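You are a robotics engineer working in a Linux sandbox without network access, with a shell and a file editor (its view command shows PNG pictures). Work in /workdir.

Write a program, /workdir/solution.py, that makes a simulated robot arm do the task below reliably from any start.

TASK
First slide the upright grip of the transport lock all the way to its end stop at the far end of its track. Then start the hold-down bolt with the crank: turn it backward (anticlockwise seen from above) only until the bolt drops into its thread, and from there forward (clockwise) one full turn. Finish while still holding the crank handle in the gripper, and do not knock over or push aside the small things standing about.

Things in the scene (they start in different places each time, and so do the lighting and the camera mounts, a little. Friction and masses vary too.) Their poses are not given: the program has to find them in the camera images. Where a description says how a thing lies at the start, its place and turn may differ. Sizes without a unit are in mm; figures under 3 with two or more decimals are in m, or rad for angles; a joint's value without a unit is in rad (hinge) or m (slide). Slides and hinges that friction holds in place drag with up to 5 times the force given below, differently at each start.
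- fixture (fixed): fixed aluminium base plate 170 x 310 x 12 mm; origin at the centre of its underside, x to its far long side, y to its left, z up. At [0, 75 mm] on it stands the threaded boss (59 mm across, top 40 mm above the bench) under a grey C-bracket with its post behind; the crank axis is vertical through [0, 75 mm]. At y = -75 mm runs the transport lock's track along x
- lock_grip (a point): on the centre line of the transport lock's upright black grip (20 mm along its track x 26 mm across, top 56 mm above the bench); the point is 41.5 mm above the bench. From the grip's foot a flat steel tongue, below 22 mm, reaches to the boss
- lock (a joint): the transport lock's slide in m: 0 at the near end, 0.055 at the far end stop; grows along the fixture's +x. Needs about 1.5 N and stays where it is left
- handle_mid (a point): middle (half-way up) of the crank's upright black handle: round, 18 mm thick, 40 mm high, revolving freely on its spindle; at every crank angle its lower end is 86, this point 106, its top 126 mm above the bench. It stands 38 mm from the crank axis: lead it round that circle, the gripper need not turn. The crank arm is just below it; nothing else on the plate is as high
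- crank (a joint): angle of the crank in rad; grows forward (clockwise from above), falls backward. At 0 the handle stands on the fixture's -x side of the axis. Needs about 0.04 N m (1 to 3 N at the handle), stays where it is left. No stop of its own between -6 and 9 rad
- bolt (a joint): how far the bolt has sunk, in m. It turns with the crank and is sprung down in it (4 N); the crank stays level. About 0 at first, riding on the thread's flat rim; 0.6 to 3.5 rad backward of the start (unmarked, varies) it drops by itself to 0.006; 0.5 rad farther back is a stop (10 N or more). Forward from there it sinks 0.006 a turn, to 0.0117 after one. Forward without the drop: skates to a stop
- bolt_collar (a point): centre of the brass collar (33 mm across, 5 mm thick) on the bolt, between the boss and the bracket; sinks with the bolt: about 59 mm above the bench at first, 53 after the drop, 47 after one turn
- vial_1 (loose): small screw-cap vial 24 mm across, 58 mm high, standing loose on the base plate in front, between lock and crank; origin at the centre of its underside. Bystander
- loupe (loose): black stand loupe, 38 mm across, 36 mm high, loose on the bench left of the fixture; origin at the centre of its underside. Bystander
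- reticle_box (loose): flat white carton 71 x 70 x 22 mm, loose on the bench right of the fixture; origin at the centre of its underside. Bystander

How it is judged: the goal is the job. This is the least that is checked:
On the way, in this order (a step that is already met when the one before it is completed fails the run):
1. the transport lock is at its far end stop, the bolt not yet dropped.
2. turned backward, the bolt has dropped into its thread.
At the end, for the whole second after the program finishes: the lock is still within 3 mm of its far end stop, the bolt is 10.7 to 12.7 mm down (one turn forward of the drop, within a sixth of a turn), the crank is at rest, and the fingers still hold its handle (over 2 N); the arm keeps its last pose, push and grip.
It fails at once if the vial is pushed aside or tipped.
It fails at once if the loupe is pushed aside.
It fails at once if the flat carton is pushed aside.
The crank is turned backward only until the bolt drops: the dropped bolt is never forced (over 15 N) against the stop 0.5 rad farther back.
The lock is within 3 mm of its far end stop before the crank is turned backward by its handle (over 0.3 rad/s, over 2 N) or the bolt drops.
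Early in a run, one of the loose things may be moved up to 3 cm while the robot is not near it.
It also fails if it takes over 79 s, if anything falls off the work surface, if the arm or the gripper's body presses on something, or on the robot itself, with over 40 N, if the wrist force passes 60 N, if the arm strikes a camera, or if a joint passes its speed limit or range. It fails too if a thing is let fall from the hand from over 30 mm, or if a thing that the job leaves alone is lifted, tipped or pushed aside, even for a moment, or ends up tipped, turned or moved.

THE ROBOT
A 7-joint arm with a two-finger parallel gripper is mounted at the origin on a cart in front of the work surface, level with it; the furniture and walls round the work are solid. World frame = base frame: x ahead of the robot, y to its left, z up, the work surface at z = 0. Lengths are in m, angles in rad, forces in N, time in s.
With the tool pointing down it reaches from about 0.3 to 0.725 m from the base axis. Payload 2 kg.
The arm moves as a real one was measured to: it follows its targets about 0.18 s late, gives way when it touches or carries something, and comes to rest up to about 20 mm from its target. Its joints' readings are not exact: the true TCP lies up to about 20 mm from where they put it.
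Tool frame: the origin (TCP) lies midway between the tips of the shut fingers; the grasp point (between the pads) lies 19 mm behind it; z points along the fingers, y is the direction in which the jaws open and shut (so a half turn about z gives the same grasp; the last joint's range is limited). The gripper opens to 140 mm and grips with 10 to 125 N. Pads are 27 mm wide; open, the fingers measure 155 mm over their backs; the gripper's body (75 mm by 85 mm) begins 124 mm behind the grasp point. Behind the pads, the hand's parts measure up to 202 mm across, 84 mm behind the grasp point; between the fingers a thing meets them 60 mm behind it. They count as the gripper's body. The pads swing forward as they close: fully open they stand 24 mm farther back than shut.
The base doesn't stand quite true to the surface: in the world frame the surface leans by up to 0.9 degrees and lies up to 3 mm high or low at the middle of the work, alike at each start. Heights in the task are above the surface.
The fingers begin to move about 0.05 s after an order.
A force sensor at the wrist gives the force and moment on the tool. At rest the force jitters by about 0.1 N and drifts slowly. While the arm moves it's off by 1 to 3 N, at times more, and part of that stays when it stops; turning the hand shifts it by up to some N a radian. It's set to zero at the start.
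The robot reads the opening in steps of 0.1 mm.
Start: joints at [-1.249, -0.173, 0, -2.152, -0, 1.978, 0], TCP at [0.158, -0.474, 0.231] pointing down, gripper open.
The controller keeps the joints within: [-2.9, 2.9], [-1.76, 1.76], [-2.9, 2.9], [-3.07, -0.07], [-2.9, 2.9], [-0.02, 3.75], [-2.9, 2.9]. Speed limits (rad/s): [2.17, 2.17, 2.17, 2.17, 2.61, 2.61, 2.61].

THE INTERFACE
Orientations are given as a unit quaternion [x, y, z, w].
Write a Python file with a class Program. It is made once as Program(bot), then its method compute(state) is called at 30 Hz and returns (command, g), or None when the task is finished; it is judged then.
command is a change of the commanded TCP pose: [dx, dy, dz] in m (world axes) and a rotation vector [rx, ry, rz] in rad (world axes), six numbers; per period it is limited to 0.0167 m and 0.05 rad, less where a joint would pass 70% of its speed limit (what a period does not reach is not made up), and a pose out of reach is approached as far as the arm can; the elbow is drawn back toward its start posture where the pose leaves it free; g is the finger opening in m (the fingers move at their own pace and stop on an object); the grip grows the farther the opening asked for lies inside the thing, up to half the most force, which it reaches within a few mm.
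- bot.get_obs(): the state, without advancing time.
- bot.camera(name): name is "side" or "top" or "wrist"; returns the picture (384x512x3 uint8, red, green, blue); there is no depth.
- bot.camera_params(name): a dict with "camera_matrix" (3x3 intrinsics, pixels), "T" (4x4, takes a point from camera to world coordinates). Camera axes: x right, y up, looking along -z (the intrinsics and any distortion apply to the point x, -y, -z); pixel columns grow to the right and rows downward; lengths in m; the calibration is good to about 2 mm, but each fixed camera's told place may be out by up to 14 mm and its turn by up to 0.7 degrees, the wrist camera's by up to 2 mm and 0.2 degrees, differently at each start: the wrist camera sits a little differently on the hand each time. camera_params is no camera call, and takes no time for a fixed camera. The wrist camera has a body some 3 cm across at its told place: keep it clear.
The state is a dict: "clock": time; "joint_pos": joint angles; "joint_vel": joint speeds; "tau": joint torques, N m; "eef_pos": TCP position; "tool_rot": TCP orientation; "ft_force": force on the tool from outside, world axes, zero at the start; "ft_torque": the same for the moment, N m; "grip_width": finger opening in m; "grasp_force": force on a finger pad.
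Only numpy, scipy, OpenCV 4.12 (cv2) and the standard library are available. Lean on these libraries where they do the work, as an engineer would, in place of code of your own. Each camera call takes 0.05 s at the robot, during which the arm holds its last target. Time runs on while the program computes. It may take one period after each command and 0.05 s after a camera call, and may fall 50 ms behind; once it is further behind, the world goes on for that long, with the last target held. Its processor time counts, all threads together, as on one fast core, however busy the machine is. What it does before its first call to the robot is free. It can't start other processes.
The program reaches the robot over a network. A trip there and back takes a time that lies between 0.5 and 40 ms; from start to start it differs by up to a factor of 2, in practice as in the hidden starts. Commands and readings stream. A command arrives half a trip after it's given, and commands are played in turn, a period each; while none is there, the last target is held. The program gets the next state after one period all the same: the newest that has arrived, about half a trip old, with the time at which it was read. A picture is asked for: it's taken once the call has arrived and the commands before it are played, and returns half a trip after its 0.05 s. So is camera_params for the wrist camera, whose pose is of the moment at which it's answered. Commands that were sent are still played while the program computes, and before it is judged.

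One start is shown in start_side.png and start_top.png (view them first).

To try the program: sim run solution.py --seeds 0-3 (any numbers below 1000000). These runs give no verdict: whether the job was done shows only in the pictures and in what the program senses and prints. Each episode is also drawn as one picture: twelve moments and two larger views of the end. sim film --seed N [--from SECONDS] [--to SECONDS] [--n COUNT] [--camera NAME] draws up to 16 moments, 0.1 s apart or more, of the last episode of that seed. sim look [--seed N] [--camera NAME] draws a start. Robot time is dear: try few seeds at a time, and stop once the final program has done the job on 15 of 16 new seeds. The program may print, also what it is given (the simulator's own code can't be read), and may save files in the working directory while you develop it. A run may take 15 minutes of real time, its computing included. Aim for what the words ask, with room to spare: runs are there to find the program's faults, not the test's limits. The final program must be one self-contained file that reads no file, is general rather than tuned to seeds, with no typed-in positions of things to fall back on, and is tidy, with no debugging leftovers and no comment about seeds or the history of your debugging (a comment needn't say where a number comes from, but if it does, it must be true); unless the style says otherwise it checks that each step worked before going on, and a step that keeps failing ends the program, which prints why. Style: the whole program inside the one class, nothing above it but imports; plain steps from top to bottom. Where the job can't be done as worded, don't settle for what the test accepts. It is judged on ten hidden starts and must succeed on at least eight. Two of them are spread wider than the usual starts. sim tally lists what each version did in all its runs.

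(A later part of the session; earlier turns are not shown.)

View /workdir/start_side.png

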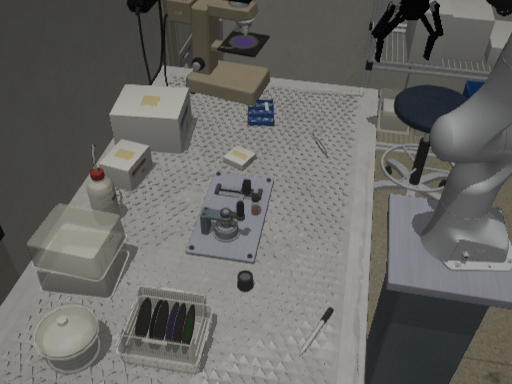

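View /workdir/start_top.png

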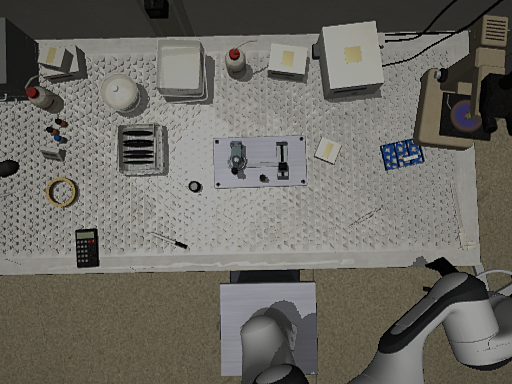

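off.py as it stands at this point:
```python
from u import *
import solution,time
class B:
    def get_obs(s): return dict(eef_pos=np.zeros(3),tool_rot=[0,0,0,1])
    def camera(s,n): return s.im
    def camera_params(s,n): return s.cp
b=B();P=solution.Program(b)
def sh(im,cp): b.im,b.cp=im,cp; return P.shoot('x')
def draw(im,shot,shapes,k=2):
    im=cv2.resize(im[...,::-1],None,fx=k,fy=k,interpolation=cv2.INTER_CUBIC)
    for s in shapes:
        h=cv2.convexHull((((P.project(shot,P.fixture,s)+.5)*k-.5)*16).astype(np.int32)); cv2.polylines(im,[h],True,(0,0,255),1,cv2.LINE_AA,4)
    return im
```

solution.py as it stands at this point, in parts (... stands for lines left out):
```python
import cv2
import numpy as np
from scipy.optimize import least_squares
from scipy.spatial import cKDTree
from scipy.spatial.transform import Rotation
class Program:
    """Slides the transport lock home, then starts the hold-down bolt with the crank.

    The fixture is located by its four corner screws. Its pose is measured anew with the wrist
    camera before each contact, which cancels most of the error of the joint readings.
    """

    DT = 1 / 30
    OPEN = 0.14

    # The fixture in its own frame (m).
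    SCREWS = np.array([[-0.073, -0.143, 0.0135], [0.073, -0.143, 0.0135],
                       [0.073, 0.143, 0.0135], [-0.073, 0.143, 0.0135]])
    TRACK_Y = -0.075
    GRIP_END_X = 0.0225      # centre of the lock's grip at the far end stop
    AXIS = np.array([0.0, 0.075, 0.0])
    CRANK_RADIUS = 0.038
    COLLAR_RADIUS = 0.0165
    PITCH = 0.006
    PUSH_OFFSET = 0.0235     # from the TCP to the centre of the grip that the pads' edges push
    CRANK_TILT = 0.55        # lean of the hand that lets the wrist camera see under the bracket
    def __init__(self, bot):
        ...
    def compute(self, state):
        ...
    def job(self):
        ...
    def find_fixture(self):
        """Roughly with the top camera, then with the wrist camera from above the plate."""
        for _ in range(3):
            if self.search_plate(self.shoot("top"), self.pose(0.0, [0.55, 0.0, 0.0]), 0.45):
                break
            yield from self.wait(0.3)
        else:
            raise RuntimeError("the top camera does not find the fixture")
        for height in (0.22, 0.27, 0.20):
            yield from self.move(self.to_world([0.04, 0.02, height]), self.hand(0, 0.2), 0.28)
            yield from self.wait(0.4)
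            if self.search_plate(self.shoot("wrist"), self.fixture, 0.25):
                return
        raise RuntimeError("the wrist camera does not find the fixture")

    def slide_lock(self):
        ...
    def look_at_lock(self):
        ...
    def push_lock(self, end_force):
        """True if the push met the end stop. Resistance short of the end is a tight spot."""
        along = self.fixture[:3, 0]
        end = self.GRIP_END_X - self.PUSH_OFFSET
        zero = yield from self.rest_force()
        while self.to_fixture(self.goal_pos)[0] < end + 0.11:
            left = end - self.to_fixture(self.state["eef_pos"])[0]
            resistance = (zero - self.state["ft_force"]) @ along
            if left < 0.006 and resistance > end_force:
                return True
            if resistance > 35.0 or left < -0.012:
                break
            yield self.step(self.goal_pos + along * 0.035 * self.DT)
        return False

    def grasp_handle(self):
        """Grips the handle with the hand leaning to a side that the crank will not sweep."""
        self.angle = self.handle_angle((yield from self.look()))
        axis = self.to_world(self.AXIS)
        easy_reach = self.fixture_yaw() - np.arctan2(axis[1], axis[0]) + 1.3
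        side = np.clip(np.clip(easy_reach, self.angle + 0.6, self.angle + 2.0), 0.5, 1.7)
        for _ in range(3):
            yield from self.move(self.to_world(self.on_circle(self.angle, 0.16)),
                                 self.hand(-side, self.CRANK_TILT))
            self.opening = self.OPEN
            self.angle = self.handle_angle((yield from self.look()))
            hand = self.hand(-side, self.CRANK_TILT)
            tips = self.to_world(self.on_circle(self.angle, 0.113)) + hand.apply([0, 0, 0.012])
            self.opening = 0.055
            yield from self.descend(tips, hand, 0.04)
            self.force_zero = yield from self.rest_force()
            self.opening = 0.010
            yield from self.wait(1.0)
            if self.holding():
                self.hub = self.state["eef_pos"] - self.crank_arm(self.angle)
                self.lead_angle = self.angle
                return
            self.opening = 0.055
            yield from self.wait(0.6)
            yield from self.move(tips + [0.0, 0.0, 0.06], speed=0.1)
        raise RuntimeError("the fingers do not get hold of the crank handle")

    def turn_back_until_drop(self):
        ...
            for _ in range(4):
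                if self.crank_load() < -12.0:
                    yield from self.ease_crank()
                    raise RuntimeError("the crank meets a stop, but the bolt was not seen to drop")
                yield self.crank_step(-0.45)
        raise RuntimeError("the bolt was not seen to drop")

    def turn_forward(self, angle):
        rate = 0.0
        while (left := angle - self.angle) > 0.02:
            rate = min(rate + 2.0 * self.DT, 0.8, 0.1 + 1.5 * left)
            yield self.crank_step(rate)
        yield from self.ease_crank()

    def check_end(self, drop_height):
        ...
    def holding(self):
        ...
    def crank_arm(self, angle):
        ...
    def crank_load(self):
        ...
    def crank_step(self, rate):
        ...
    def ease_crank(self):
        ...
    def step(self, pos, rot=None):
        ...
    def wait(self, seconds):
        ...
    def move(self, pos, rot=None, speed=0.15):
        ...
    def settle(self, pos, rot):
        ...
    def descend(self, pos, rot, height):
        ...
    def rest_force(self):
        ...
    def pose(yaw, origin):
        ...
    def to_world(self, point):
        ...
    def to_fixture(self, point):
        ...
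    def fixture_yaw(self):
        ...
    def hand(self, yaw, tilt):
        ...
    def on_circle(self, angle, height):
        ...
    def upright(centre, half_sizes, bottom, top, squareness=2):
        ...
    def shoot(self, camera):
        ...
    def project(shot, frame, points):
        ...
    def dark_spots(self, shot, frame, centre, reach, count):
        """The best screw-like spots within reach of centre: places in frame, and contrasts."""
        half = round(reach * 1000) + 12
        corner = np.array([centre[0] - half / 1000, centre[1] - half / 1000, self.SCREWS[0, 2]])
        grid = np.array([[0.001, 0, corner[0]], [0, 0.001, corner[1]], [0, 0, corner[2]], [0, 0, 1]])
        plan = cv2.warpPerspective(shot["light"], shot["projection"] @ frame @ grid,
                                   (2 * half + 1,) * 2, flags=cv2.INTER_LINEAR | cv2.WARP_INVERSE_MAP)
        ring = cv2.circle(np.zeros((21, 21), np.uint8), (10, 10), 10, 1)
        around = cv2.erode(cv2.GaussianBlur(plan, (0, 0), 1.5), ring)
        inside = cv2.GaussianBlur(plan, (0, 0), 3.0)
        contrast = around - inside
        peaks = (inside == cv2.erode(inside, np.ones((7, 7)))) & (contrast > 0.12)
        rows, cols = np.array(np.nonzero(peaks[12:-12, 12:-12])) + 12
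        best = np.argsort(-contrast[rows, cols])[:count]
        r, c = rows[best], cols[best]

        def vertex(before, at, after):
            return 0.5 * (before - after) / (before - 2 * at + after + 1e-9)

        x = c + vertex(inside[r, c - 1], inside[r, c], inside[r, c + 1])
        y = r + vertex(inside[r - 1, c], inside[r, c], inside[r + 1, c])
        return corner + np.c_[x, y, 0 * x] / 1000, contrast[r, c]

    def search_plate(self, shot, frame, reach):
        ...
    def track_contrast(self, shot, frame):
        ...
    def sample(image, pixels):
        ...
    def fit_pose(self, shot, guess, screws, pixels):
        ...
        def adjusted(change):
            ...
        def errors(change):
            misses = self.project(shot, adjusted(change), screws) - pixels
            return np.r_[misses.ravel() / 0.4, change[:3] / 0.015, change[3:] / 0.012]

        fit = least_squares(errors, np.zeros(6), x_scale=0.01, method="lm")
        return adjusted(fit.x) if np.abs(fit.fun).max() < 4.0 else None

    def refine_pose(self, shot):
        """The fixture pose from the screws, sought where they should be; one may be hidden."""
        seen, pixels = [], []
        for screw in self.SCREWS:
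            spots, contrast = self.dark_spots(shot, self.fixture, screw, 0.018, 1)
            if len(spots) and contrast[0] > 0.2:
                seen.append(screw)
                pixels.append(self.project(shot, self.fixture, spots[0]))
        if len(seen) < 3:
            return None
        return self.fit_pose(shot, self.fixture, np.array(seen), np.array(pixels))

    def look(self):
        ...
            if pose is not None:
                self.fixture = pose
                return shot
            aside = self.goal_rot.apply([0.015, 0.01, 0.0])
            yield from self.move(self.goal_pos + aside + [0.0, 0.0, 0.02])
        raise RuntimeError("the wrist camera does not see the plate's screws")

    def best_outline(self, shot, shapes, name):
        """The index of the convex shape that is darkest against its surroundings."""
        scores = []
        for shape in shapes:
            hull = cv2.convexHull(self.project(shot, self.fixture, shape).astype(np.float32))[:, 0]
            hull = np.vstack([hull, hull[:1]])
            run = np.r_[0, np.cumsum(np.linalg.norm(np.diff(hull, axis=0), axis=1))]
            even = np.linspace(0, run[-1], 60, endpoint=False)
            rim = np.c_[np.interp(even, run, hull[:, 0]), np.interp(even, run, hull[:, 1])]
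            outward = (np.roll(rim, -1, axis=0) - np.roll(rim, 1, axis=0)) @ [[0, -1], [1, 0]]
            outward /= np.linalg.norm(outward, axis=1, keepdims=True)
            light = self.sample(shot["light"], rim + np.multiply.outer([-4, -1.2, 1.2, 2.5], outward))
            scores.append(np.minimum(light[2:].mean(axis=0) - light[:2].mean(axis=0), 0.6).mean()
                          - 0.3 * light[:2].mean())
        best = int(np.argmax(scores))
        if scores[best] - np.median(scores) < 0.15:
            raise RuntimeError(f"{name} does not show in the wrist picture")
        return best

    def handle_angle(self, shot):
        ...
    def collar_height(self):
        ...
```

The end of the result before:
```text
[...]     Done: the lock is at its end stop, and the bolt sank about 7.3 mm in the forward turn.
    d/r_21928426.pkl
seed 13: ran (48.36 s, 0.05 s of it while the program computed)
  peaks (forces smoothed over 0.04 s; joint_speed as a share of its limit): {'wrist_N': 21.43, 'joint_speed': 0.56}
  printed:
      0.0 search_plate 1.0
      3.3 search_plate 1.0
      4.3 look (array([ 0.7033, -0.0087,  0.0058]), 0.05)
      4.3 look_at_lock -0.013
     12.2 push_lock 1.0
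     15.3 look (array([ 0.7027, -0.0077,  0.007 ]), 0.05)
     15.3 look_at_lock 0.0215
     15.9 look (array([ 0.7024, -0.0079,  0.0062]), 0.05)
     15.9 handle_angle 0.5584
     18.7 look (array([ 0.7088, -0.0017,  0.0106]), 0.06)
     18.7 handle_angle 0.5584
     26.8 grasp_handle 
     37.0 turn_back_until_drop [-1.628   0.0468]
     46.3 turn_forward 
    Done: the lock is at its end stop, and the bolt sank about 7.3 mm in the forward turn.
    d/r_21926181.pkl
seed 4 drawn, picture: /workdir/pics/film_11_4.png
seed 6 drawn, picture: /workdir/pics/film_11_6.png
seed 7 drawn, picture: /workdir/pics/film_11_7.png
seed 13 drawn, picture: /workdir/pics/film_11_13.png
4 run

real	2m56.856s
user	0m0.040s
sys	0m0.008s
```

```bash
cd /workdir; cat > mg.py <<'E'
from off import *
import sys
rows=[]
for f in sys.argv[1:]:
    D=pickle.load(open(f,'rb'));L=D['log']
    for S in D['shots']: S['light']=np.log(S['image'].mean(2,dtype='f4')+8)
    print(f)
    for n,tt,i,X,r in D['ev']:
        if n in('look','search_plate'):
            S=D['shots'][i];P.fixture=X;print('  ',n,np.round([P.dark_spots(S,X,c,.008,1)[1].sum() for c in P.SCREWS],2),round(float(P.track_contrast(S,X)),2),end='')
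    cr=np.array([x[3] for x in L if x[3]]);q=np.array([x[0]['joint_pos'] for x in L])
    h=np.array([c[3] or np.nan for c in D['col']])*1e3;a=np.array([c[2] for c in D['col']])
    print('\n   load',cr[:,2].min().round(1),cr[:,2].max().round(1),'unseen',np.isnan(h).sum(),'maxjump',np.nanmax(np.abs(np.diff(h[:-3]))).round(1),h[-5:],a[-4:],'minangle',cr[:,1].min().round(2),'\n   q',q.min(0).round(1),q.max(0).round(1),L[-1][0]['grasp_force'].__round__(0))
    r=[]
    for k in (0,-4,-2,-1):
        i=D['col'][k][0];S=D['shots'][i];u,v=P.project(S,S['X'],np.array([0,.075,.07])).astype(int)
        r.append(cv2.resize(S['image'][v-60:v+60,u-70:u+50,::-1],(240,240),interpolation=cv2.INTER_CUBIC))
    S=D['shots'][-2];u,v=P.project(S,S['X'],np.array([0,0,.03])).astype(int)
    for im in (D['side0'],S['image']): r.append(cv2.resize(im[v-90:v+90,u-90:u+90,::-1],(240,240),interpolation=cv2.INTER_CUBIC))
    i=[e[2] for e in D['ev'] if e[0]=='look_at_lock']
    for k in i[:2]: r.append(cv2.resize(D['shots'][k]['image'][:220,60:450,::-1],(300,240),interpolation=cv2.INTER_AREA))
    rows.append(np.hstack(r))
cv2.imwrite('m.png',np.vstack(rows))
E
python3 mg.py d/r_21925635.pkl d/r_21925875.pkl d/r_21928426.pkl d/r_21926181.pkl; python3 an.py d/r_21926181.pkl >/dev/null
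```

View /workdir/m.png

View /workdir/v.png

```text
d/r_21925635.pkl
   search_plate [1.29 1.41 1.28 1.19] 2.79   search_plate [0.92 0.9  0.76 0.86] 1.06   look [1.04 0.92 0.78 0.83] 1.32   look [1.03 0.91 0.77 0.84] 1.24   look [1.03 0.91 0.78 0.84] 1.26   look [0.42 0.32 0.75 0.73] 1.29
   load -4.8 4.6 unseen 0 maxjump 0.8 [53.5  52.75 48.25 48.25 41.5 ] [-1.8221 -1.8767 -1.9189  4.5047] minangle -1.92 
   q [-1.2 -0.4 -0.1 -2.4 -0.8  2.  -0.3] [ 0.4  0.4  0.4 -1.7  0.2  2.4  2.1] 63.0
d/r_21925875.pkl
   search_plate [0.73 0.7  0.77 0.73] 1.47   search_plate [0.96 0.87 1.   1.02] 1.74   look [1.   0.92 1.06 1.05] 1.44   look [1.02 0.93 1.05 1.08] 1.44   look [1.03 0.92 1.04 1.06] 1.41   look [0.52 0.6  0.99 1.04] 1.7
   load -5.9 6.3 unseen 0 maxjump 0.5 [52.5 52.  47.  47.5 41. ] [-1.9858 -2.0458 -2.0799  4.3559] minangle -2.1 
   q [-1.2 -0.5 -0.  -2.6 -0.8  2.  -0.4] [ 0.3  0.1  0.5 -2.1  0.2  2.5  2.2] 62.0
d/r_21928426.pkl
   search_plate [1.49 1.42 1.58 1.39] 2.73   search_plate [1.03 0.92 0.99 1.03] 1.29   look [0.99 1.05 1.05 1.04] 1.01   look [1.08 1.02 1.03 1.06] 0.96   look [1.1  1.05 1.05 1.07] 0.96   look [0.   0.31 0.92 1.1 ] 1.75
   load -6.5 6.6 unseen 0 maxjump 0.2 [51.75 51.75 46.5  47.25 40.  ] [-2.5394 -2.5909 -2.624   3.7737] minangle -2.64 
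   q [-1.2 -0.3 -0.2 -2.3 -0.5  1.8 -0. ] [ 0.3  0.7  0.5 -1.4  0.1  2.5  2.2] 63.0
d/r_21926181.pkl
   search_plate [0.99 1.03 1.02 0.96] 1.65   search_plate [0.78 0.7  0.53 0.76] 1.2   look [0.8  0.74 0.61 0.67] 1.16   look [0.82 0.76 0.65 0.69] 1.13   look [0.79 0.63 0.64 0.68] 1.14   look [0.42 0.48 0.72 0.84] 1.18
   load -5.2 5.6 unseen 0 maxjump 0.8 [52.75 52.   47.   46.75 39.5 ] [-1.628  -1.6946 -1.7398  4.7509] minangle -1.75 
   q [-1.2 -0.3 -0.3 -2.3 -0.6  1.8 -0.1] [ 0.6  0.8  0.4 -1.   0.1  2.2  1.9] 63.0
```

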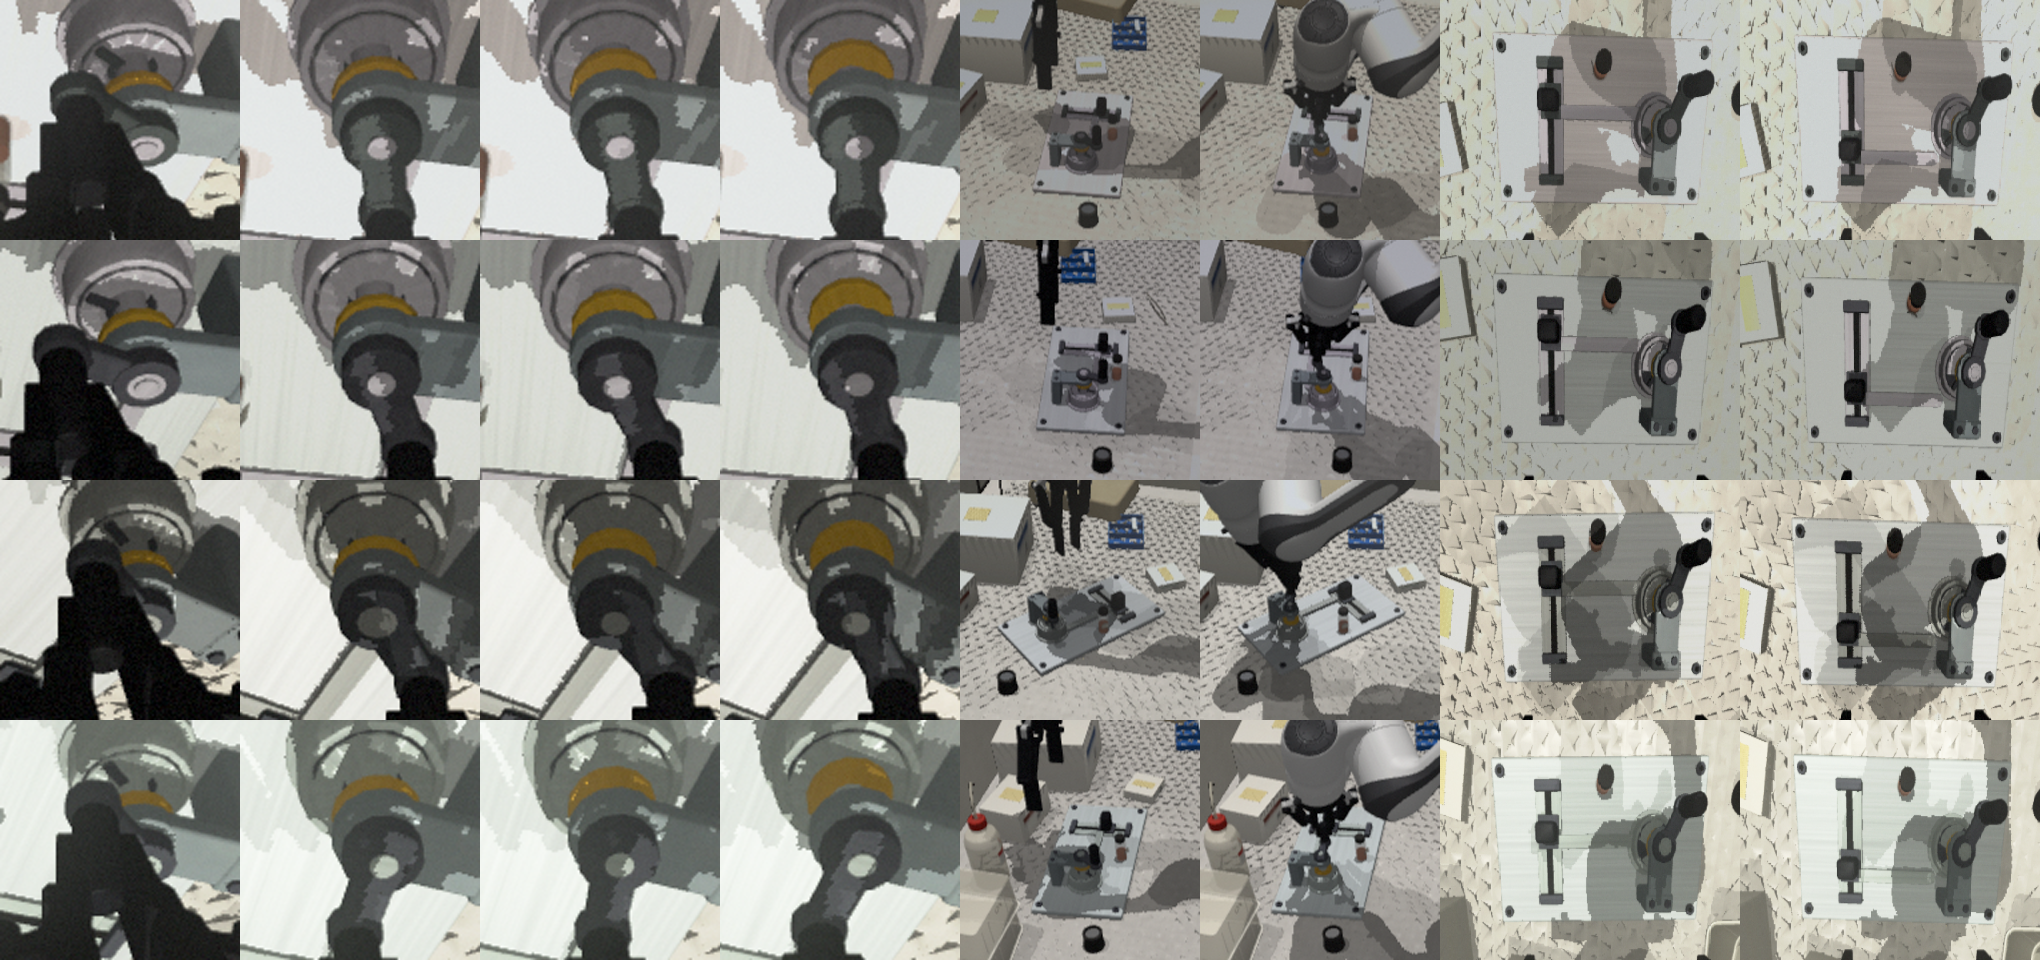

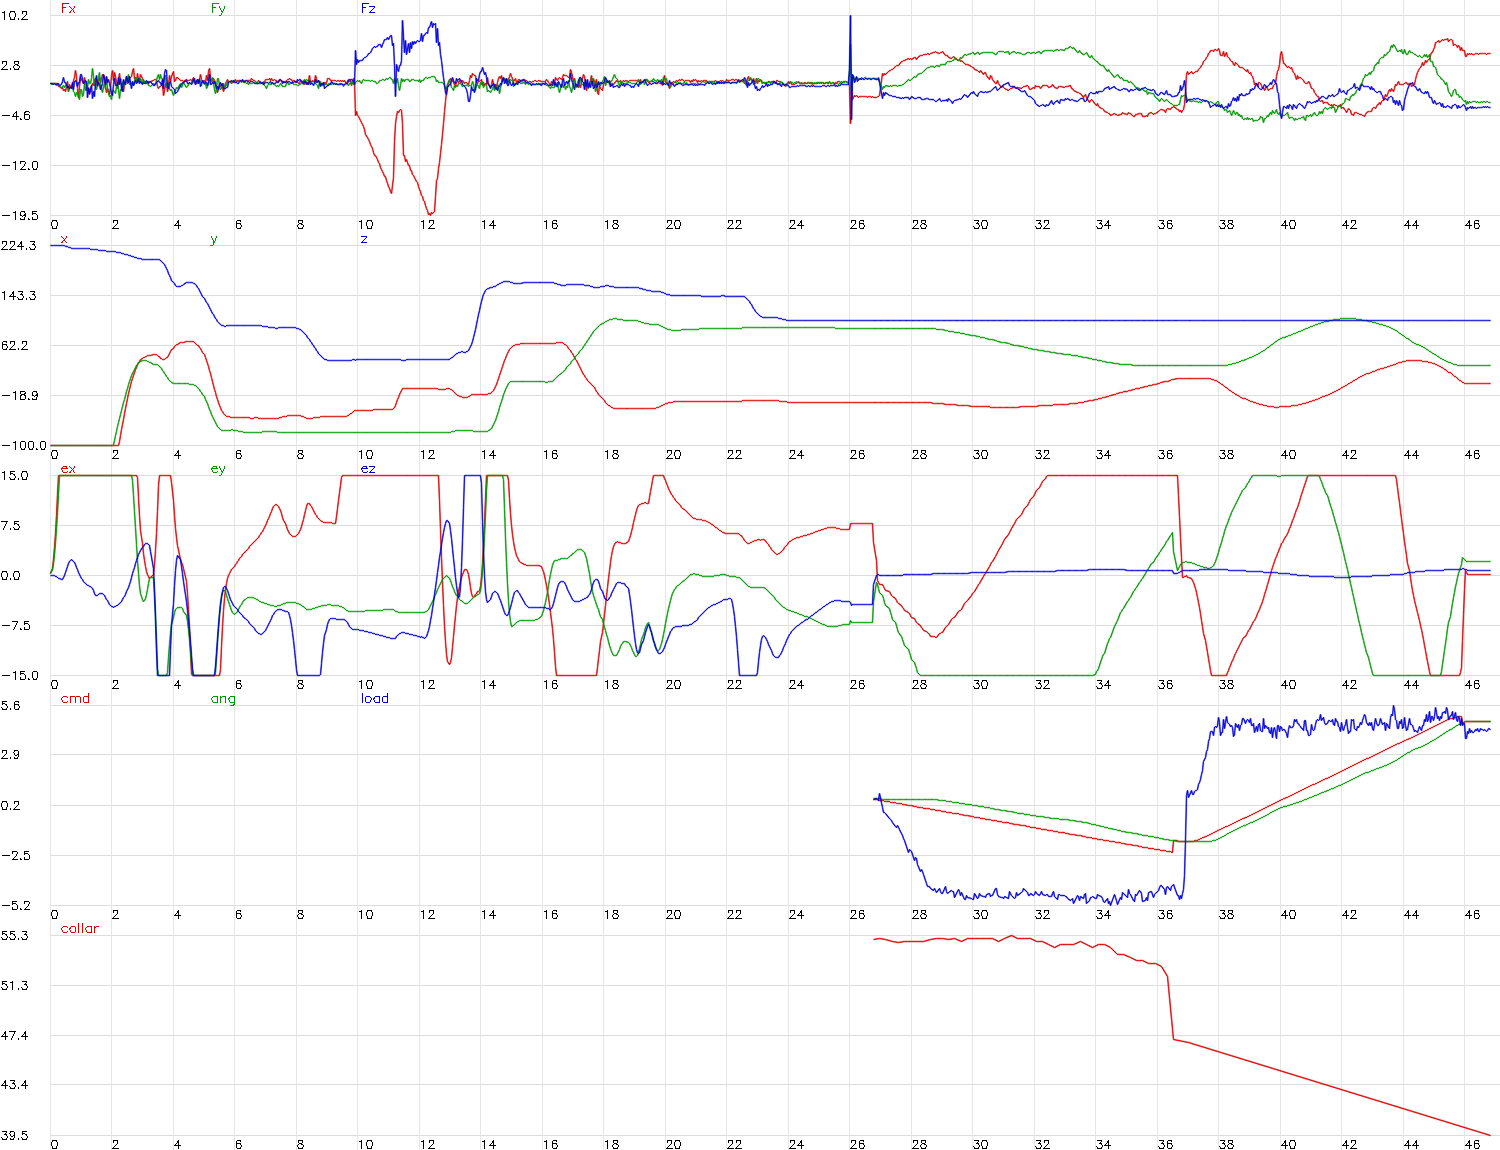

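```bash
cd /workdir; python3 - <<'E'
s=open('solution.py').read()
def rep(a,b):
    global s
    assert a in s,a
    s=s.replace(a,b)
rep("if left < 0.006 and","if left < 0.015 and")
rep("left < -0.012","left < -0.015")
a=s.index("    def refine_pose");b=s.index("    def best_outline")
s=s[:a]+'''    def refine_pose(self, shot, least):
        """The fixture pose from at least this many screws, each sought where it should be."""
        seen = []
        for screw in self.SCREWS:
            spots, contrast = self.dark_spots(shot, self.fixture, screw, 0.018, 1)
            if len(spots) and contrast[0] > 0.2:
                seen.append((contrast[0], screw, self.project(shot, self.fixture, spots[0])))
        seen.sort(key=lambda spot: -spot[0])
        for count in range(len(seen), least - 1, -1):     # the faintest are left out first
            _, screws, pixels = map(np.array, zip(*seen[:count]))
            pose = self.fit_pose(shot, self.fixture, screws, pixels)
            if pose is not None:
                return pose
        return None

    def look(self):
        """A wrist picture with the arm at rest, after fitting the fixture's pose to it."""
        for least in (3, 3, 2, 2):
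            yield from self.wait(0.5)
            shot = self.shoot("wrist")
            pose = self.refine_pose(shot, least)
            if pose is not None:
                self.fixture = pose
                return shot
            aside = self.goal_rot.apply([0.015, 0.01, 0.0])
            yield from self.move(self.goal_pos + aside + [0.0, 0.0, 0.02])
        raise RuntimeError("the wrist camera does not see the plate's screws")

'''+s[b:]
rep('''            if self.search_plate(self.shoot("top"), self.pose(0.0, [0.55, 0.0, 0.0]), 0.45):''','''            if self.search_plate(self.shoot("top"), self.pose(0.0, self.WORKSPACE_MIDDLE), 0.45):''')
rep("    OPEN = 0.14\n","    OPEN = 0.14\n    WORKSPACE_MIDDLE = (0.55, 0.0, 0.0)     # of the square that is searched for the fixture\n")
rep('''        axis = self.to_world(self.AXIS)
''','''        # The side is given as a crank angle; leaning across the arm is the easiest to reach.
        axis = self.to_world(self.AXIS)
''')
rep("self.angle + 0.6, self.angle + 2.0","self.angle + 0.5, self.angle + 2.0")
rep('''        grid = np.array([[0.001, 0, corner[0]], [0, 0.001, corner[1]], [0, 0, corner[2]], [0, 0, 1]])
        plan = cv2.warpPerspective(shot["light"], shot["projection"] @ frame @ grid,
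                                   (2 * half + 1,) * 2, flags=cv2.INTER_LINEAR | cv2.WARP_INVERSE_MAP)
''','''        grid = np.c_[[0.001, 0, 0, 0], [0, 0.001, 0, 0], [*corner, 1]]     # a plan at 1 mm a pixel
        plan = cv2.warpPerspective(shot["light"], shot["projection"] @ frame @ grid,
                                   (2 * half + 1, 2 * half + 1),
                                   flags=cv2.INTER_LINEAR | cv2.WARP_INVERSE_MAP)
''')
rep('''    def turn_forward(self, angle):
''','''    def turn_forward(self, angle):
        """Cranks until the measured angle is this one, slowing down towards it."""
''')
open('solution.py','w').write(s)
E
cat solution.py; sim run solution.py --seeds 100-103
```

```text
import cv2
import numpy as np
from scipy.optimize import least_squares
from scipy.spatial import cKDTree
from scipy.spatial.transform import Rotation


class Program:
    """Slides the transport lock home, then starts the hold-down bolt with the crank.

    The fixture is located by its four corner screws. Its pose is measured anew with the wrist
    camera before each contact, which cancels most of the error of the joint readings.
    """

    DT = 1 / 30
    OPEN = 0.14
    WORKSPACE_MIDDLE = (0.55, 0.0, 0.0)     # of the square that is searched for the fixture

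    # The fixture in its own frame (m).
    SCREWS = np.array([[-0.073, -0.143, 0.0135], [0.073, -0.143, 0.0135],
                       [0.073, 0.143, 0.0135], [-0.073, 0.143, 0.0135]])
    TRACK_Y = -0.075
    GRIP_END_X = 0.0225      # centre of the lock's grip at the far end stop
    AXIS = np.array([0.0, 0.075, 0.0])
    CRANK_RADIUS = 0.038
    COLLAR_RADIUS = 0.0165
    PITCH = 0.006

    PUSH_OFFSET = 0.0235     # from the TCP to the centre of the grip that the pads' edges push
    CRANK_TILT = 0.55        # lean of the hand that lets the wrist camera see under the bracket

    def __init__(self, bot):
        self.bot = bot
        self.state = bot.get_obs()
        self.goal_pos = np.array(self.state["eef_pos"])
        self.goal_rot = Rotation.from_quat(self.state["tool_rot"])
        self.opening = self.OPEN
        self.fixture = np.eye(4)     # fixture frame -> world, as the joint readings see it
        self.angle = 0.0             # of the crank, as measured
        self.lead_angle = 0.0        # of the crank, as asked for
        self.hub = None              # centre of the TCP's circle while the handle is held
        self.force_zero = None
        self.steps = self.job()

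    def compute(self, state):
        self.state = state
        try:
            command = next(self.steps, None)
        except RuntimeError as reason:
            print(f"Stopped at {state['clock']:.1f} s: {reason}")
            return None
        return None if command is None else (command, self.opening)

    # ------------------------------------------------------------------ the job

    def job(self):
        yield from self.find_fixture()
        yield from self.slide_lock()
        yield from self.grasp_handle()
        drop_angle, drop_height = yield from self.turn_back_until_drop()
        yield from self.turn_forward(drop_angle + 2 * np.pi)
        yield from self.check_end(drop_height)

    def find_fixture(self):
        """Roughly with the top camera, then with the wrist camera from above the plate."""
        for _ in range(3):
            if self.search_plate(self.shoot("top"), self.pose(0.0, self.WORKSPACE_MIDDLE), 0.45):
                break
            yield from self.wait(0.3)
        else:
            raise RuntimeError("the top camera does not find the fixture")
        for height in (0.22, 0.27, 0.20):
            yield from self.move(self.to_world([0.04, 0.02, height]), self.hand(0, 0.2), 0.28)
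            yield from self.wait(0.4)
            if self.search_plate(self.shoot("wrist"), self.fixture, 0.25):
                return
        raise RuntimeError("the wrist camera does not find the fixture")

    def slide_lock(self):
        """Pushes the grip along its track with shut fingers, then looks where it stands."""
        grip_x = yield from self.look_at_lock()
        for end_force in (18.0, 26.0, 32.0):
            self.opening = 0.002
            behind = grip_x - self.PUSH_OFFSET - 0.012
            yield from self.descend(self.to_world([behind, self.TRACK_Y, 0.039]), self.hand(0, 0), 0.055)
            stopped = yield from self.push_lock(end_force)
            clear = self.state["eef_pos"] + self.fixture[:3, :3] @ [-0.014, 0.0, 0.008]
            yield from self.move(clear, speed=0.1)
            yield from self.wait(0.3)
            yield from self.move(clear + [0.0, 0.0, 0.10])
            grip_x = yield from self.look_at_lock()
            if stopped and grip_x > self.GRIP_END_X - 0.0025:
                return
        raise RuntimeError("the lock does not reach its far end stop")

    def look_at_lock(self):
        """Where the grip stands along the track."""
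        yield from self.move(self.to_world([0.07, 0.0, 0.165]), self.hand(0, 0))
        self.opening = self.OPEN
        shot = yield from self.look()
        places = np.arange(-0.045, 0.04, 0.0005)
        grips = [self.upright([x, self.TRACK_Y], (0.010, 0.013), 0.027, 0.056, 5) for x in places]
        return places[self.best_outline(shot, grips, "the lock's grip")]

    def push_lock(self, end_force):
        """True if the push met the end stop. Resistance short of the end is a tight spot."""
        along = self.fixture[:3, 0]
        end = self.GRIP_END_X - self.PUSH_OFFSET
        zero = yield from self.rest_force()
        while self.to_fixture(self.goal_pos)[0] < end + 0.11:
            left = end - self.to_fixture(self.state["eef_pos"])[0]
            resistance = (zero - self.state["ft_force"]) @ along
            if left < 0.015 and resistance > end_force:
                return True
            if resistance > 35.0 or left < -0.015:
                break
            yield self.step(self.goal_pos + along * 0.035 * self.DT)
        return False

    def grasp_handle(self):
        """Grips the handle with the hand leaning to a side that the crank will not sweep."""
        self.angle = self.handle_angle((yield from self.look()))
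        # The side is given as a crank angle; leaning across the arm is the easiest to reach.
        axis = self.to_world(self.AXIS)
        easy_reach = self.fixture_yaw() - np.arctan2(axis[1], axis[0]) + 1.3
        side = np.clip(np.clip(easy_reach, self.angle + 0.5, self.angle + 2.0), 0.5, 1.7)
        for _ in range(3):
            yield from self.move(self.to_world(self.on_circle(self.angle, 0.16)),
                                 self.hand(-side, self.CRANK_TILT))
            self.opening = self.OPEN
            self.angle = self.handle_angle((yield from self.look()))
            hand = self.hand(-side, self.CRANK_TILT)
            tips = self.to_world(self.on_circle(self.angle, 0.113)) + hand.apply([0, 0, 0.012])
            self.opening = 0.055
            yield from self.descend(tips, hand, 0.04)
            self.force_zero = yield from self.rest_force()
            self.opening = 0.010
            yield from self.wait(1.0)
            if self.holding():
                self.hub = self.state["eef_pos"] - self.crank_arm(self.angle)
                self.lead_angle = self.angle
                return
            self.opening = 0.055
            yield from self.wait(0.6)
            yield from self.move(tips + [0.0, 0.0, 0.06], speed=0.1)
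        raise RuntimeError("the fingers do not get hold of the crank handle")

    def turn_back_until_drop(self):
        """Turns backward bit by bit, reading the collar's height after each bit.

        Returns the crank angle of the drop and the collar's height after it. The arm flexes,
        so a height is only compared with those read just before it.
        """
        start, heights = self.angle, []
        drop_angle = start
        while self.angle > start - 3.9:
            height = self.collar_height()
            rim = np.median(heights[-9:]) if len(heights) >= 3 else -np.inf
            if height is not None and height < rim - 0.0035:
                yield from self.ease_crank()
                height = self.collar_height()
                if height is not None and height < rim - 0.0025:
                    return drop_angle, height
            elif height is not None:
                heights.append(height)
                drop_angle = self.angle
            for _ in range(4):
                if self.crank_load() < -12.0:
                    yield from self.ease_crank()
                    raise RuntimeError("the crank meets a stop, but the bolt was not seen to drop")
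                yield self.crank_step(-0.45)
        raise RuntimeError("the bolt was not seen to drop")

    def turn_forward(self, angle):
        """Cranks until the measured angle is this one, slowing down towards it."""
        rate = 0.0
        while (left := angle - self.angle) > 0.02:
            rate = min(rate + 2.0 * self.DT, 0.8, 0.1 + 1.5 * left)
            yield self.crank_step(rate)
        yield from self.ease_crank()

    def check_end(self, drop_height):
        """The handle is still held, and the thread has drawn the bolt in by its pitch."""
        yield from self.wait(0.5)
        height = self.collar_height()
        if not self.holding():
            raise RuntimeError("the crank handle has slipped from the fingers")
        if height is None:
            raise RuntimeError("the turn is made, but the collar cannot be seen to confirm it")
        report = f"the bolt sank about {(drop_height - height) * 1000:.1f} mm in the forward turn"
        if abs(drop_height - height - self.PITCH) > 0.003:
            raise RuntimeError(report)
        print(f"Done: the lock is at its end stop, and {report}.")

    # ------------------------------------------------------------------ the crank

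    def holding(self):
        return 0.011 < self.state["grip_width"] < 0.024 and self.state["grasp_force"] > 5.0

    def crank_arm(self, angle):
        """From the crank's axis to its handle, in world axes."""
        return self.fixture[:3, :3] @ (self.on_circle(angle, 0.0) - self.AXIS)

    def crank_load(self):
        """The force with which the hand drives the handle forward."""
        forward = self.crank_arm(self.angle + np.pi / 2) / self.CRANK_RADIUS
        return (self.force_zero - self.state["ft_force"]) @ forward

    def crank_step(self, rate):
        """One period of cranking.

        The arm is a soft spring, so its goal leads the handle along the circle's tangent, by
        as much as the crank lags: it pulls round the circle and not across it.
        """
        if not self.holding():
            raise RuntimeError("the crank handle has slipped from the fingers")
        x, y, _ = (self.state["eef_pos"] - self.hub) @ self.fixture[:3, :3]
        self.angle += (np.arctan2(y, -x) - self.angle + np.pi) % (2 * np.pi) - np.pi
        self.lead_angle += rate * self.DT
        if abs(self.lead_angle - self.angle) > 1.7:
            raise RuntimeError("the crank jams")
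        ahead = self.angle + 0.15 * rate     # where the crank is when the arm responds
        goal = (self.hub + self.crank_arm(ahead)
                + (self.lead_angle - ahead) * self.crank_arm(ahead + np.pi / 2))
        return self.step(self.goal_pos + np.clip(goal - self.goal_pos, -0.003, 0.003))

    def ease_crank(self):
        """Takes the pull off the handle, so that the crank rests."""
        for _ in range(12):
            self.lead_angle = self.angle
            yield self.crank_step(0.0)

    # ------------------------------------------------------------------ motion

    def step(self, pos, rot=None):
        """The command that takes the arm's goal to this pose in one period."""
        rot = self.goal_rot if rot is None else rot
        command = np.r_[pos - self.goal_pos, (rot * self.goal_rot.inv()).as_rotvec()]
        self.goal_pos, self.goal_rot = np.array(pos), rot
        return command

    def wait(self, seconds):
        for _ in range(round(seconds / self.DT)):
            yield np.zeros(6)

    def move(self, pos, rot=None, speed=0.15):
        """A straight move that starts and ends smoothly; speed is its mean speed."""
        start_pos, start_rot = self.goal_pos, self.goal_rot
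        turn = np.zeros(3) if rot is None else (rot * start_rot.inv()).as_rotvec()
        seconds = max(np.linalg.norm(pos - start_pos) / speed, np.linalg.norm(turn) / 0.6, 0.4)
        for u in np.linspace(0, 1, int(seconds / self.DT) + 2)[1:]:
            u = u * u * (3 - 2 * u)
            yield self.step(start_pos + u * (pos - start_pos),
                            Rotation.from_rotvec(u * turn) * start_rot)

    def settle(self, pos, rot):
        """Trims the goal until the arm really stands at this pose."""
        yield from self.wait(0.25)
        for _ in range(75):
            miss = pos - self.state["eef_pos"]
            twist = (rot * Rotation.from_quat(self.state["tool_rot"]).inv()).as_rotvec()
            if np.linalg.norm(miss) < 0.0012:
                return
            yield self.step(self.goal_pos + 0.08 * miss,
                            Rotation.from_rotvec(0.04 * twist) * self.goal_rot)
        if np.linalg.norm(miss) > 0.005:
            raise RuntimeError("the arm does not reach its place")

    def descend(self, pos, rot, height):
        """Lines up this high above a place that should be free, then goes slowly down into it."""
        up = height * self.fixture[:3, 2]
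        yield from self.move(pos + up, rot)
        yield from self.settle(pos + up, rot)
        zero = yield from self.rest_force()
        for part in (self.move(self.goal_pos - up, speed=0.05), self.settle(pos, rot)):
            for command in part:
                if np.linalg.norm(self.state["ft_force"] - zero) > 10.0:
                    raise RuntimeError("the fingers touch something on the way down")
                yield command

    def rest_force(self):
        forces = []
        for command in self.wait(0.17):
            yield command
            forces.append(self.state["ft_force"])
        return np.mean(forces, axis=0)

    # ------------------------------------------------------------------ geometry

    @staticmethod
    def pose(yaw, origin):
        pose = np.eye(4)
        pose[:3, :3] = Rotation.from_euler("z", yaw).as_matrix()
        pose[:3, 3] = origin
        return pose

    def to_world(self, point):
        return self.fixture[:3, :3] @ point + self.fixture[:3, 3]

    def to_fixture(self, point):
        return (point - self.fixture[:3, 3]) @ self.fixture[:3, :3]

    def fixture_yaw(self):
        return np.arctan2(self.fixture[1, 0], self.fixture[0, 0])

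    def hand(self, yaw, tilt):
        """Hand pointing down, turned by yaw from the fixture's x, leaning to its camera's side."""
        return (Rotation.from_matrix(self.fixture[:3, :3])
                * Rotation.from_euler("ZYX", [yaw, -tilt, np.pi]))

    def on_circle(self, angle, height):
        """The point of the handle's axis at this crank angle, in the fixture frame."""
        return self.AXIS + [-self.CRANK_RADIUS * np.cos(angle),
                            self.CRANK_RADIUS * np.sin(angle), height]

    @staticmethod
    def upright(centre, half_sizes, bottom, top, squareness=2):
        """Rim points of an upright prism: round at squareness 2, boxier above."""
        t = np.linspace(0, 2 * np.pi, 24, endpoint=False)
        rim = np.c_[np.cos(t), np.sin(t)]
        rim = centre + np.sign(rim) * np.abs(rim) ** (2 / squareness) * half_sizes
        return np.array([[x, y, z] for z in (bottom, top) for x, y in rim])

    # ------------------------------------------------------------------ vision

    def shoot(self, camera):
        """A picture, its log brightness, and the 3x4 matrix from the world to its pixels."""
        image = self.bot.camera(camera)
        params = self.bot.camera_params(camera)
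        to_camera = np.linalg.inv(params["T"] @ np.diag([1.0, -1.0, -1.0, 1.0]))
        return {"image": image, "light": np.log(image.mean(axis=2, dtype=np.float32) + 8),
                "projection": params["camera_matrix"] @ to_camera[:3], "eye": params["T"][:3, 3]}

    @staticmethod
    def project(shot, frame, points):
        matrix = shot["projection"] @ frame
        pixels = points @ matrix[:, :3].T + matrix[:, 3]
        return pixels[..., :2] / pixels[..., 2:]

    def dark_spots(self, shot, frame, centre, reach, count):
        """The best screw-like spots within reach of centre: places in frame, and contrasts."""
        half = round(reach * 1000) + 12
        corner = np.array([centre[0] - half / 1000, centre[1] - half / 1000, self.SCREWS[0, 2]])
        grid = np.c_[[0.001, 0, 0, 0], [0, 0.001, 0, 0], [*corner, 1]]     # a plan at 1 mm a pixel
        plan = cv2.warpPerspective(shot["light"], shot["projection"] @ frame @ grid,
                                   (2 * half + 1, 2 * half + 1),
                                   flags=cv2.INTER_LINEAR | cv2.WARP_INVERSE_MAP)
        ring = cv2.circle(np.zeros((21, 21), np.uint8), (10, 10), 10, 1)
        around = cv2.erode(cv2.GaussianBlur(plan, (0, 0), 1.5), ring)
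        inside = cv2.GaussianBlur(plan, (0, 0), 3.0)
        contrast = around - inside
        peaks = (inside == cv2.erode(inside, np.ones((7, 7)))) & (contrast > 0.12)
        rows, cols = np.array(np.nonzero(peaks[12:-12, 12:-12])) + 12
        best = np.argsort(-contrast[rows, cols])[:count]
        r, c = rows[best], cols[best]

        def vertex(before, at, after):
            return 0.5 * (before - after) / (before - 2 * at + after + 1e-9)

        x = c + vertex(inside[r, c - 1], inside[r, c], inside[r, c + 1])
        y = r + vertex(inside[r - 1, c], inside[r, c], inside[r + 1, c])
        return corner + np.c_[x, y, 0 * x] / 1000, contrast[r, c]

    def search_plate(self, shot, frame, reach):
        """Finds the four screws among the dark spots, with no guess of the plate's place."""
        spots, contrast = self.dark_spots(shot, frame, (0.0, 0.0), reach, 150)
        if len(spots) < 4:
            return False
        # Each pair of spots is tried as the plate's diagonal; x + iy makes turning a product.
        places = spots[:, 0] + 1j * spots[:, 1]
        model = self.SCREWS[:, 0] + 1j * self.SCREWS[:, 1]
        tree = cKDTree(spots[:, :2])
        turns = (places[None, :] - places[:, None]) / (model[2] - model[0])
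        best_score, best = 0.0, None
        for i, j in np.argwhere(np.abs(np.abs(turns) - 1) < 0.08):
            centre = (places[i] + places[j]) / 2
            corners = centre + turns[i, j] * model
            misses, found = tree.query(np.c_[corners.real, corners.imag])
            if misses.max() > 0.008:
                continue
            guess = frame @ self.pose(np.angle(turns[i, j]), [centre.real, centre.imag, 0.0])
            score = contrast[found].min() * self.track_contrast(shot, guess)
            if score > best_score:
                best_score, best = score, (guess, self.project(shot, frame, spots[found]))
        if best_score < 0.03:
            return False
        pose = self.fit_pose(shot, best[0], self.SCREWS, best[1])
        self.fixture = best[0] if pose is None else pose
        return True

    def track_contrast(self, shot, frame):
        """How much darker the lock's track is than the bare plate on either side of it."""
        x, y = np.meshgrid(np.linspace(-0.04, 0.05, 19), self.TRACK_Y + np.array([-0.04, 0.0, 0.045]))
        pixels = self.project(shot, frame, np.dstack([x, y, np.full_like(x, 0.016)]))
        right, slot, left = np.median(self.sample(shot["light"], pixels), axis=1)
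        return min(right, left) - slot

    @staticmethod
    def sample(image, pixels):
        return cv2.remap(image, pixels.astype(np.float32), None, cv2.INTER_LINEAR,
                         borderMode=cv2.BORDER_REPLICATE)

    def fit_pose(self, shot, guess, screws, pixels):
        """The fixture pose near guess that fits the seen screws; None if there is none."""
        def adjusted(change):
            shift = np.eye(4)
            shift[:3, :3] = Rotation.from_rotvec(change[3:]).as_matrix()
            shift[:3, 3] = change[:3]
            return guess @ shift

        def errors(change):
            misses = self.project(shot, adjusted(change), screws) - pixels
            return np.r_[misses.ravel() / 0.4, change[:3] / 0.015, change[3:] / 0.012]

        fit = least_squares(errors, np.zeros(6), x_scale=0.01, method="lm")
        return adjusted(fit.x) if np.abs(fit.fun).max() < 4.0 else None

    def refine_pose(self, shot, least):
        """The fixture pose from at least this many screws, each sought where it should be."""
        seen = []
        for screw in self.SCREWS:
            spots, contrast = self.dark_spots(shot, self.fixture, screw, 0.018, 1)
            if len(spots) and contrast[0] > 0.2:
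                seen.append((contrast[0], screw, self.project(shot, self.fixture, spots[0])))
        seen.sort(key=lambda spot: -spot[0])
        for count in range(len(seen), least - 1, -1):     # the faintest are left out first
            _, screws, pixels = map(np.array, zip(*seen[:count]))
            pose = self.fit_pose(shot, self.fixture, screws, pixels)
            if pose is not None:
                return pose
        return None

    def look(self):
        """A wrist picture with the arm at rest, after fitting the fixture's pose to it."""
        for least in (3, 3, 2, 2):
            yield from self.wait(0.5)
            shot = self.shoot("wrist")
            pose = self.refine_pose(shot, least)
            if pose is not None:
                self.fixture = pose
                return shot
            aside = self.goal_rot.apply([0.015, 0.01, 0.0])
            yield from self.move(self.goal_pos + aside + [0.0, 0.0, 0.02])
        raise RuntimeError("the wrist camera does not see the plate's screws")

    def best_outline(self, shot, shapes, name):
        """The index of the convex shape that is darkest against its surroundings."""
        scores = []
        for shape in shapes:
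            hull = cv2.convexHull(self.project(shot, self.fixture, shape).astype(np.float32))[:, 0]
            hull = np.vstack([hull, hull[:1]])
            run = np.r_[0, np.cumsum(np.linalg.norm(np.diff(hull, axis=0), axis=1))]
            even = np.linspace(0, run[-1], 60, endpoint=False)
            rim = np.c_[np.interp(even, run, hull[:, 0]), np.interp(even, run, hull[:, 1])]
            outward = (np.roll(rim, -1, axis=0) - np.roll(rim, 1, axis=0)) @ [[0, -1], [1, 0]]
            outward /= np.linalg.norm(outward, axis=1, keepdims=True)
            light = self.sample(shot["light"], rim + np.multiply.outer([-4, -1.2, 1.2, 2.5], outward))
            scores.append(np.minimum(light[2:].mean(axis=0) - light[:2].mean(axis=0), 0.6).mean()
                          - 0.3 * light[:2].mean())
        best = int(np.argmax(scores))
        if scores[best] - np.median(scores) < 0.15:
            raise RuntimeError(f"{name} does not show in the wrist picture")
        return best

    def handle_angle(self, shot):
        angles = np.arange(-np.pi, np.pi, 0.025)
        handles = [self.upright(self.on_circle(a, 0.0)[:2], 0.009, 0.087, 0.1255) for a in angles]
        return angles[self.best_outline(shot, handles, "the crank handle")]

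    def collar_height(self):
        """Height of the brass collar's lower edge in a new wrist picture; None if unseen."""
        shot = self.shoot("wrist")
        x, y, _ = self.to_fixture(shot["eye"]) - self.AXIS
        heights = np.arange(0.030, 0.068, 0.00025)
        z, bearing = np.meshgrid(heights, np.arctan2(y, x) + np.linspace(-0.7, 0.7, 21))
        wall = self.AXIS + np.dstack([self.COLLAR_RADIUS * np.cos(bearing),
                                      self.COLLAR_RADIUS * np.sin(bearing), z])
        pixels = self.project(shot, self.fixture, wall)
        colour = self.sample(shot["image"].astype(np.float32), pixels)
        brass = (colour[..., 0] - colour[..., 2]) / (colour[..., 0] + colour[..., 2] + 20)
        brass -= np.median(brass[:, :16])     # the grey steel below the collar
        edges = [heights[np.argmax(line > 0.5 * line.max())] for line in brass if line.max() > 0.15]
        return np.median(edges) if len(edges) >= 5 else None
seed 100: ran (46.78 s, 0.11 s of it while the program computed)
  peaks (forces smoothed over 0.04 s; joint_speed as a share of its limit): {'wrist_N': 21.25, 'joint_speed': 0.58}
  printed:
    Done: the lock is at its end stop, and the bolt sank about 6.5 mm in the forward turn.
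seed 101: ran (49.12 s, 0.21 s of it while the program computed)
  peaks (forces smoothed over 0.04 s; joint_speed as a share of its limit): {'wrist_N': 21.02, 'joint_speed': 0.59}
  printed:
    Done: the lock is at its end stop, and the bolt sank about 6.5 mm in the forward turn.
seed 102: ran (47.6 s, 0.06 s of it while the program computed)
  peaks (forces smoothed over 0.04 s; joint_speed as a share of its limit): {'wrist_N': 21.92, 'joint_speed': 0.59}
  printed:
    Done: the lock is at its end stop, and the bolt sank about 6.3 mm in the forward turn.
seed 103: ran (47.09 s, 0.12 s of it while the program computed)
  peaks (forces smoothed over 0.04 s; joint_speed as a share of its limit): {'wrist_N': 21.06, 'joint_speed': 0.57}
  printed:
    Done: the lock is at its end stop, and the bolt sank about 6.8 mm in the forward turn.
seed 100 drawn, picture: /workdir/pics/film_15_100.png
seed 101 drawn, picture: /workdir/pics/film_15_101.png
seed 102 drawn, picture: /workdir/pics/film_15_102.png
seed 103 drawn, picture: /workdir/pics/film_15_103.png
4 run
```

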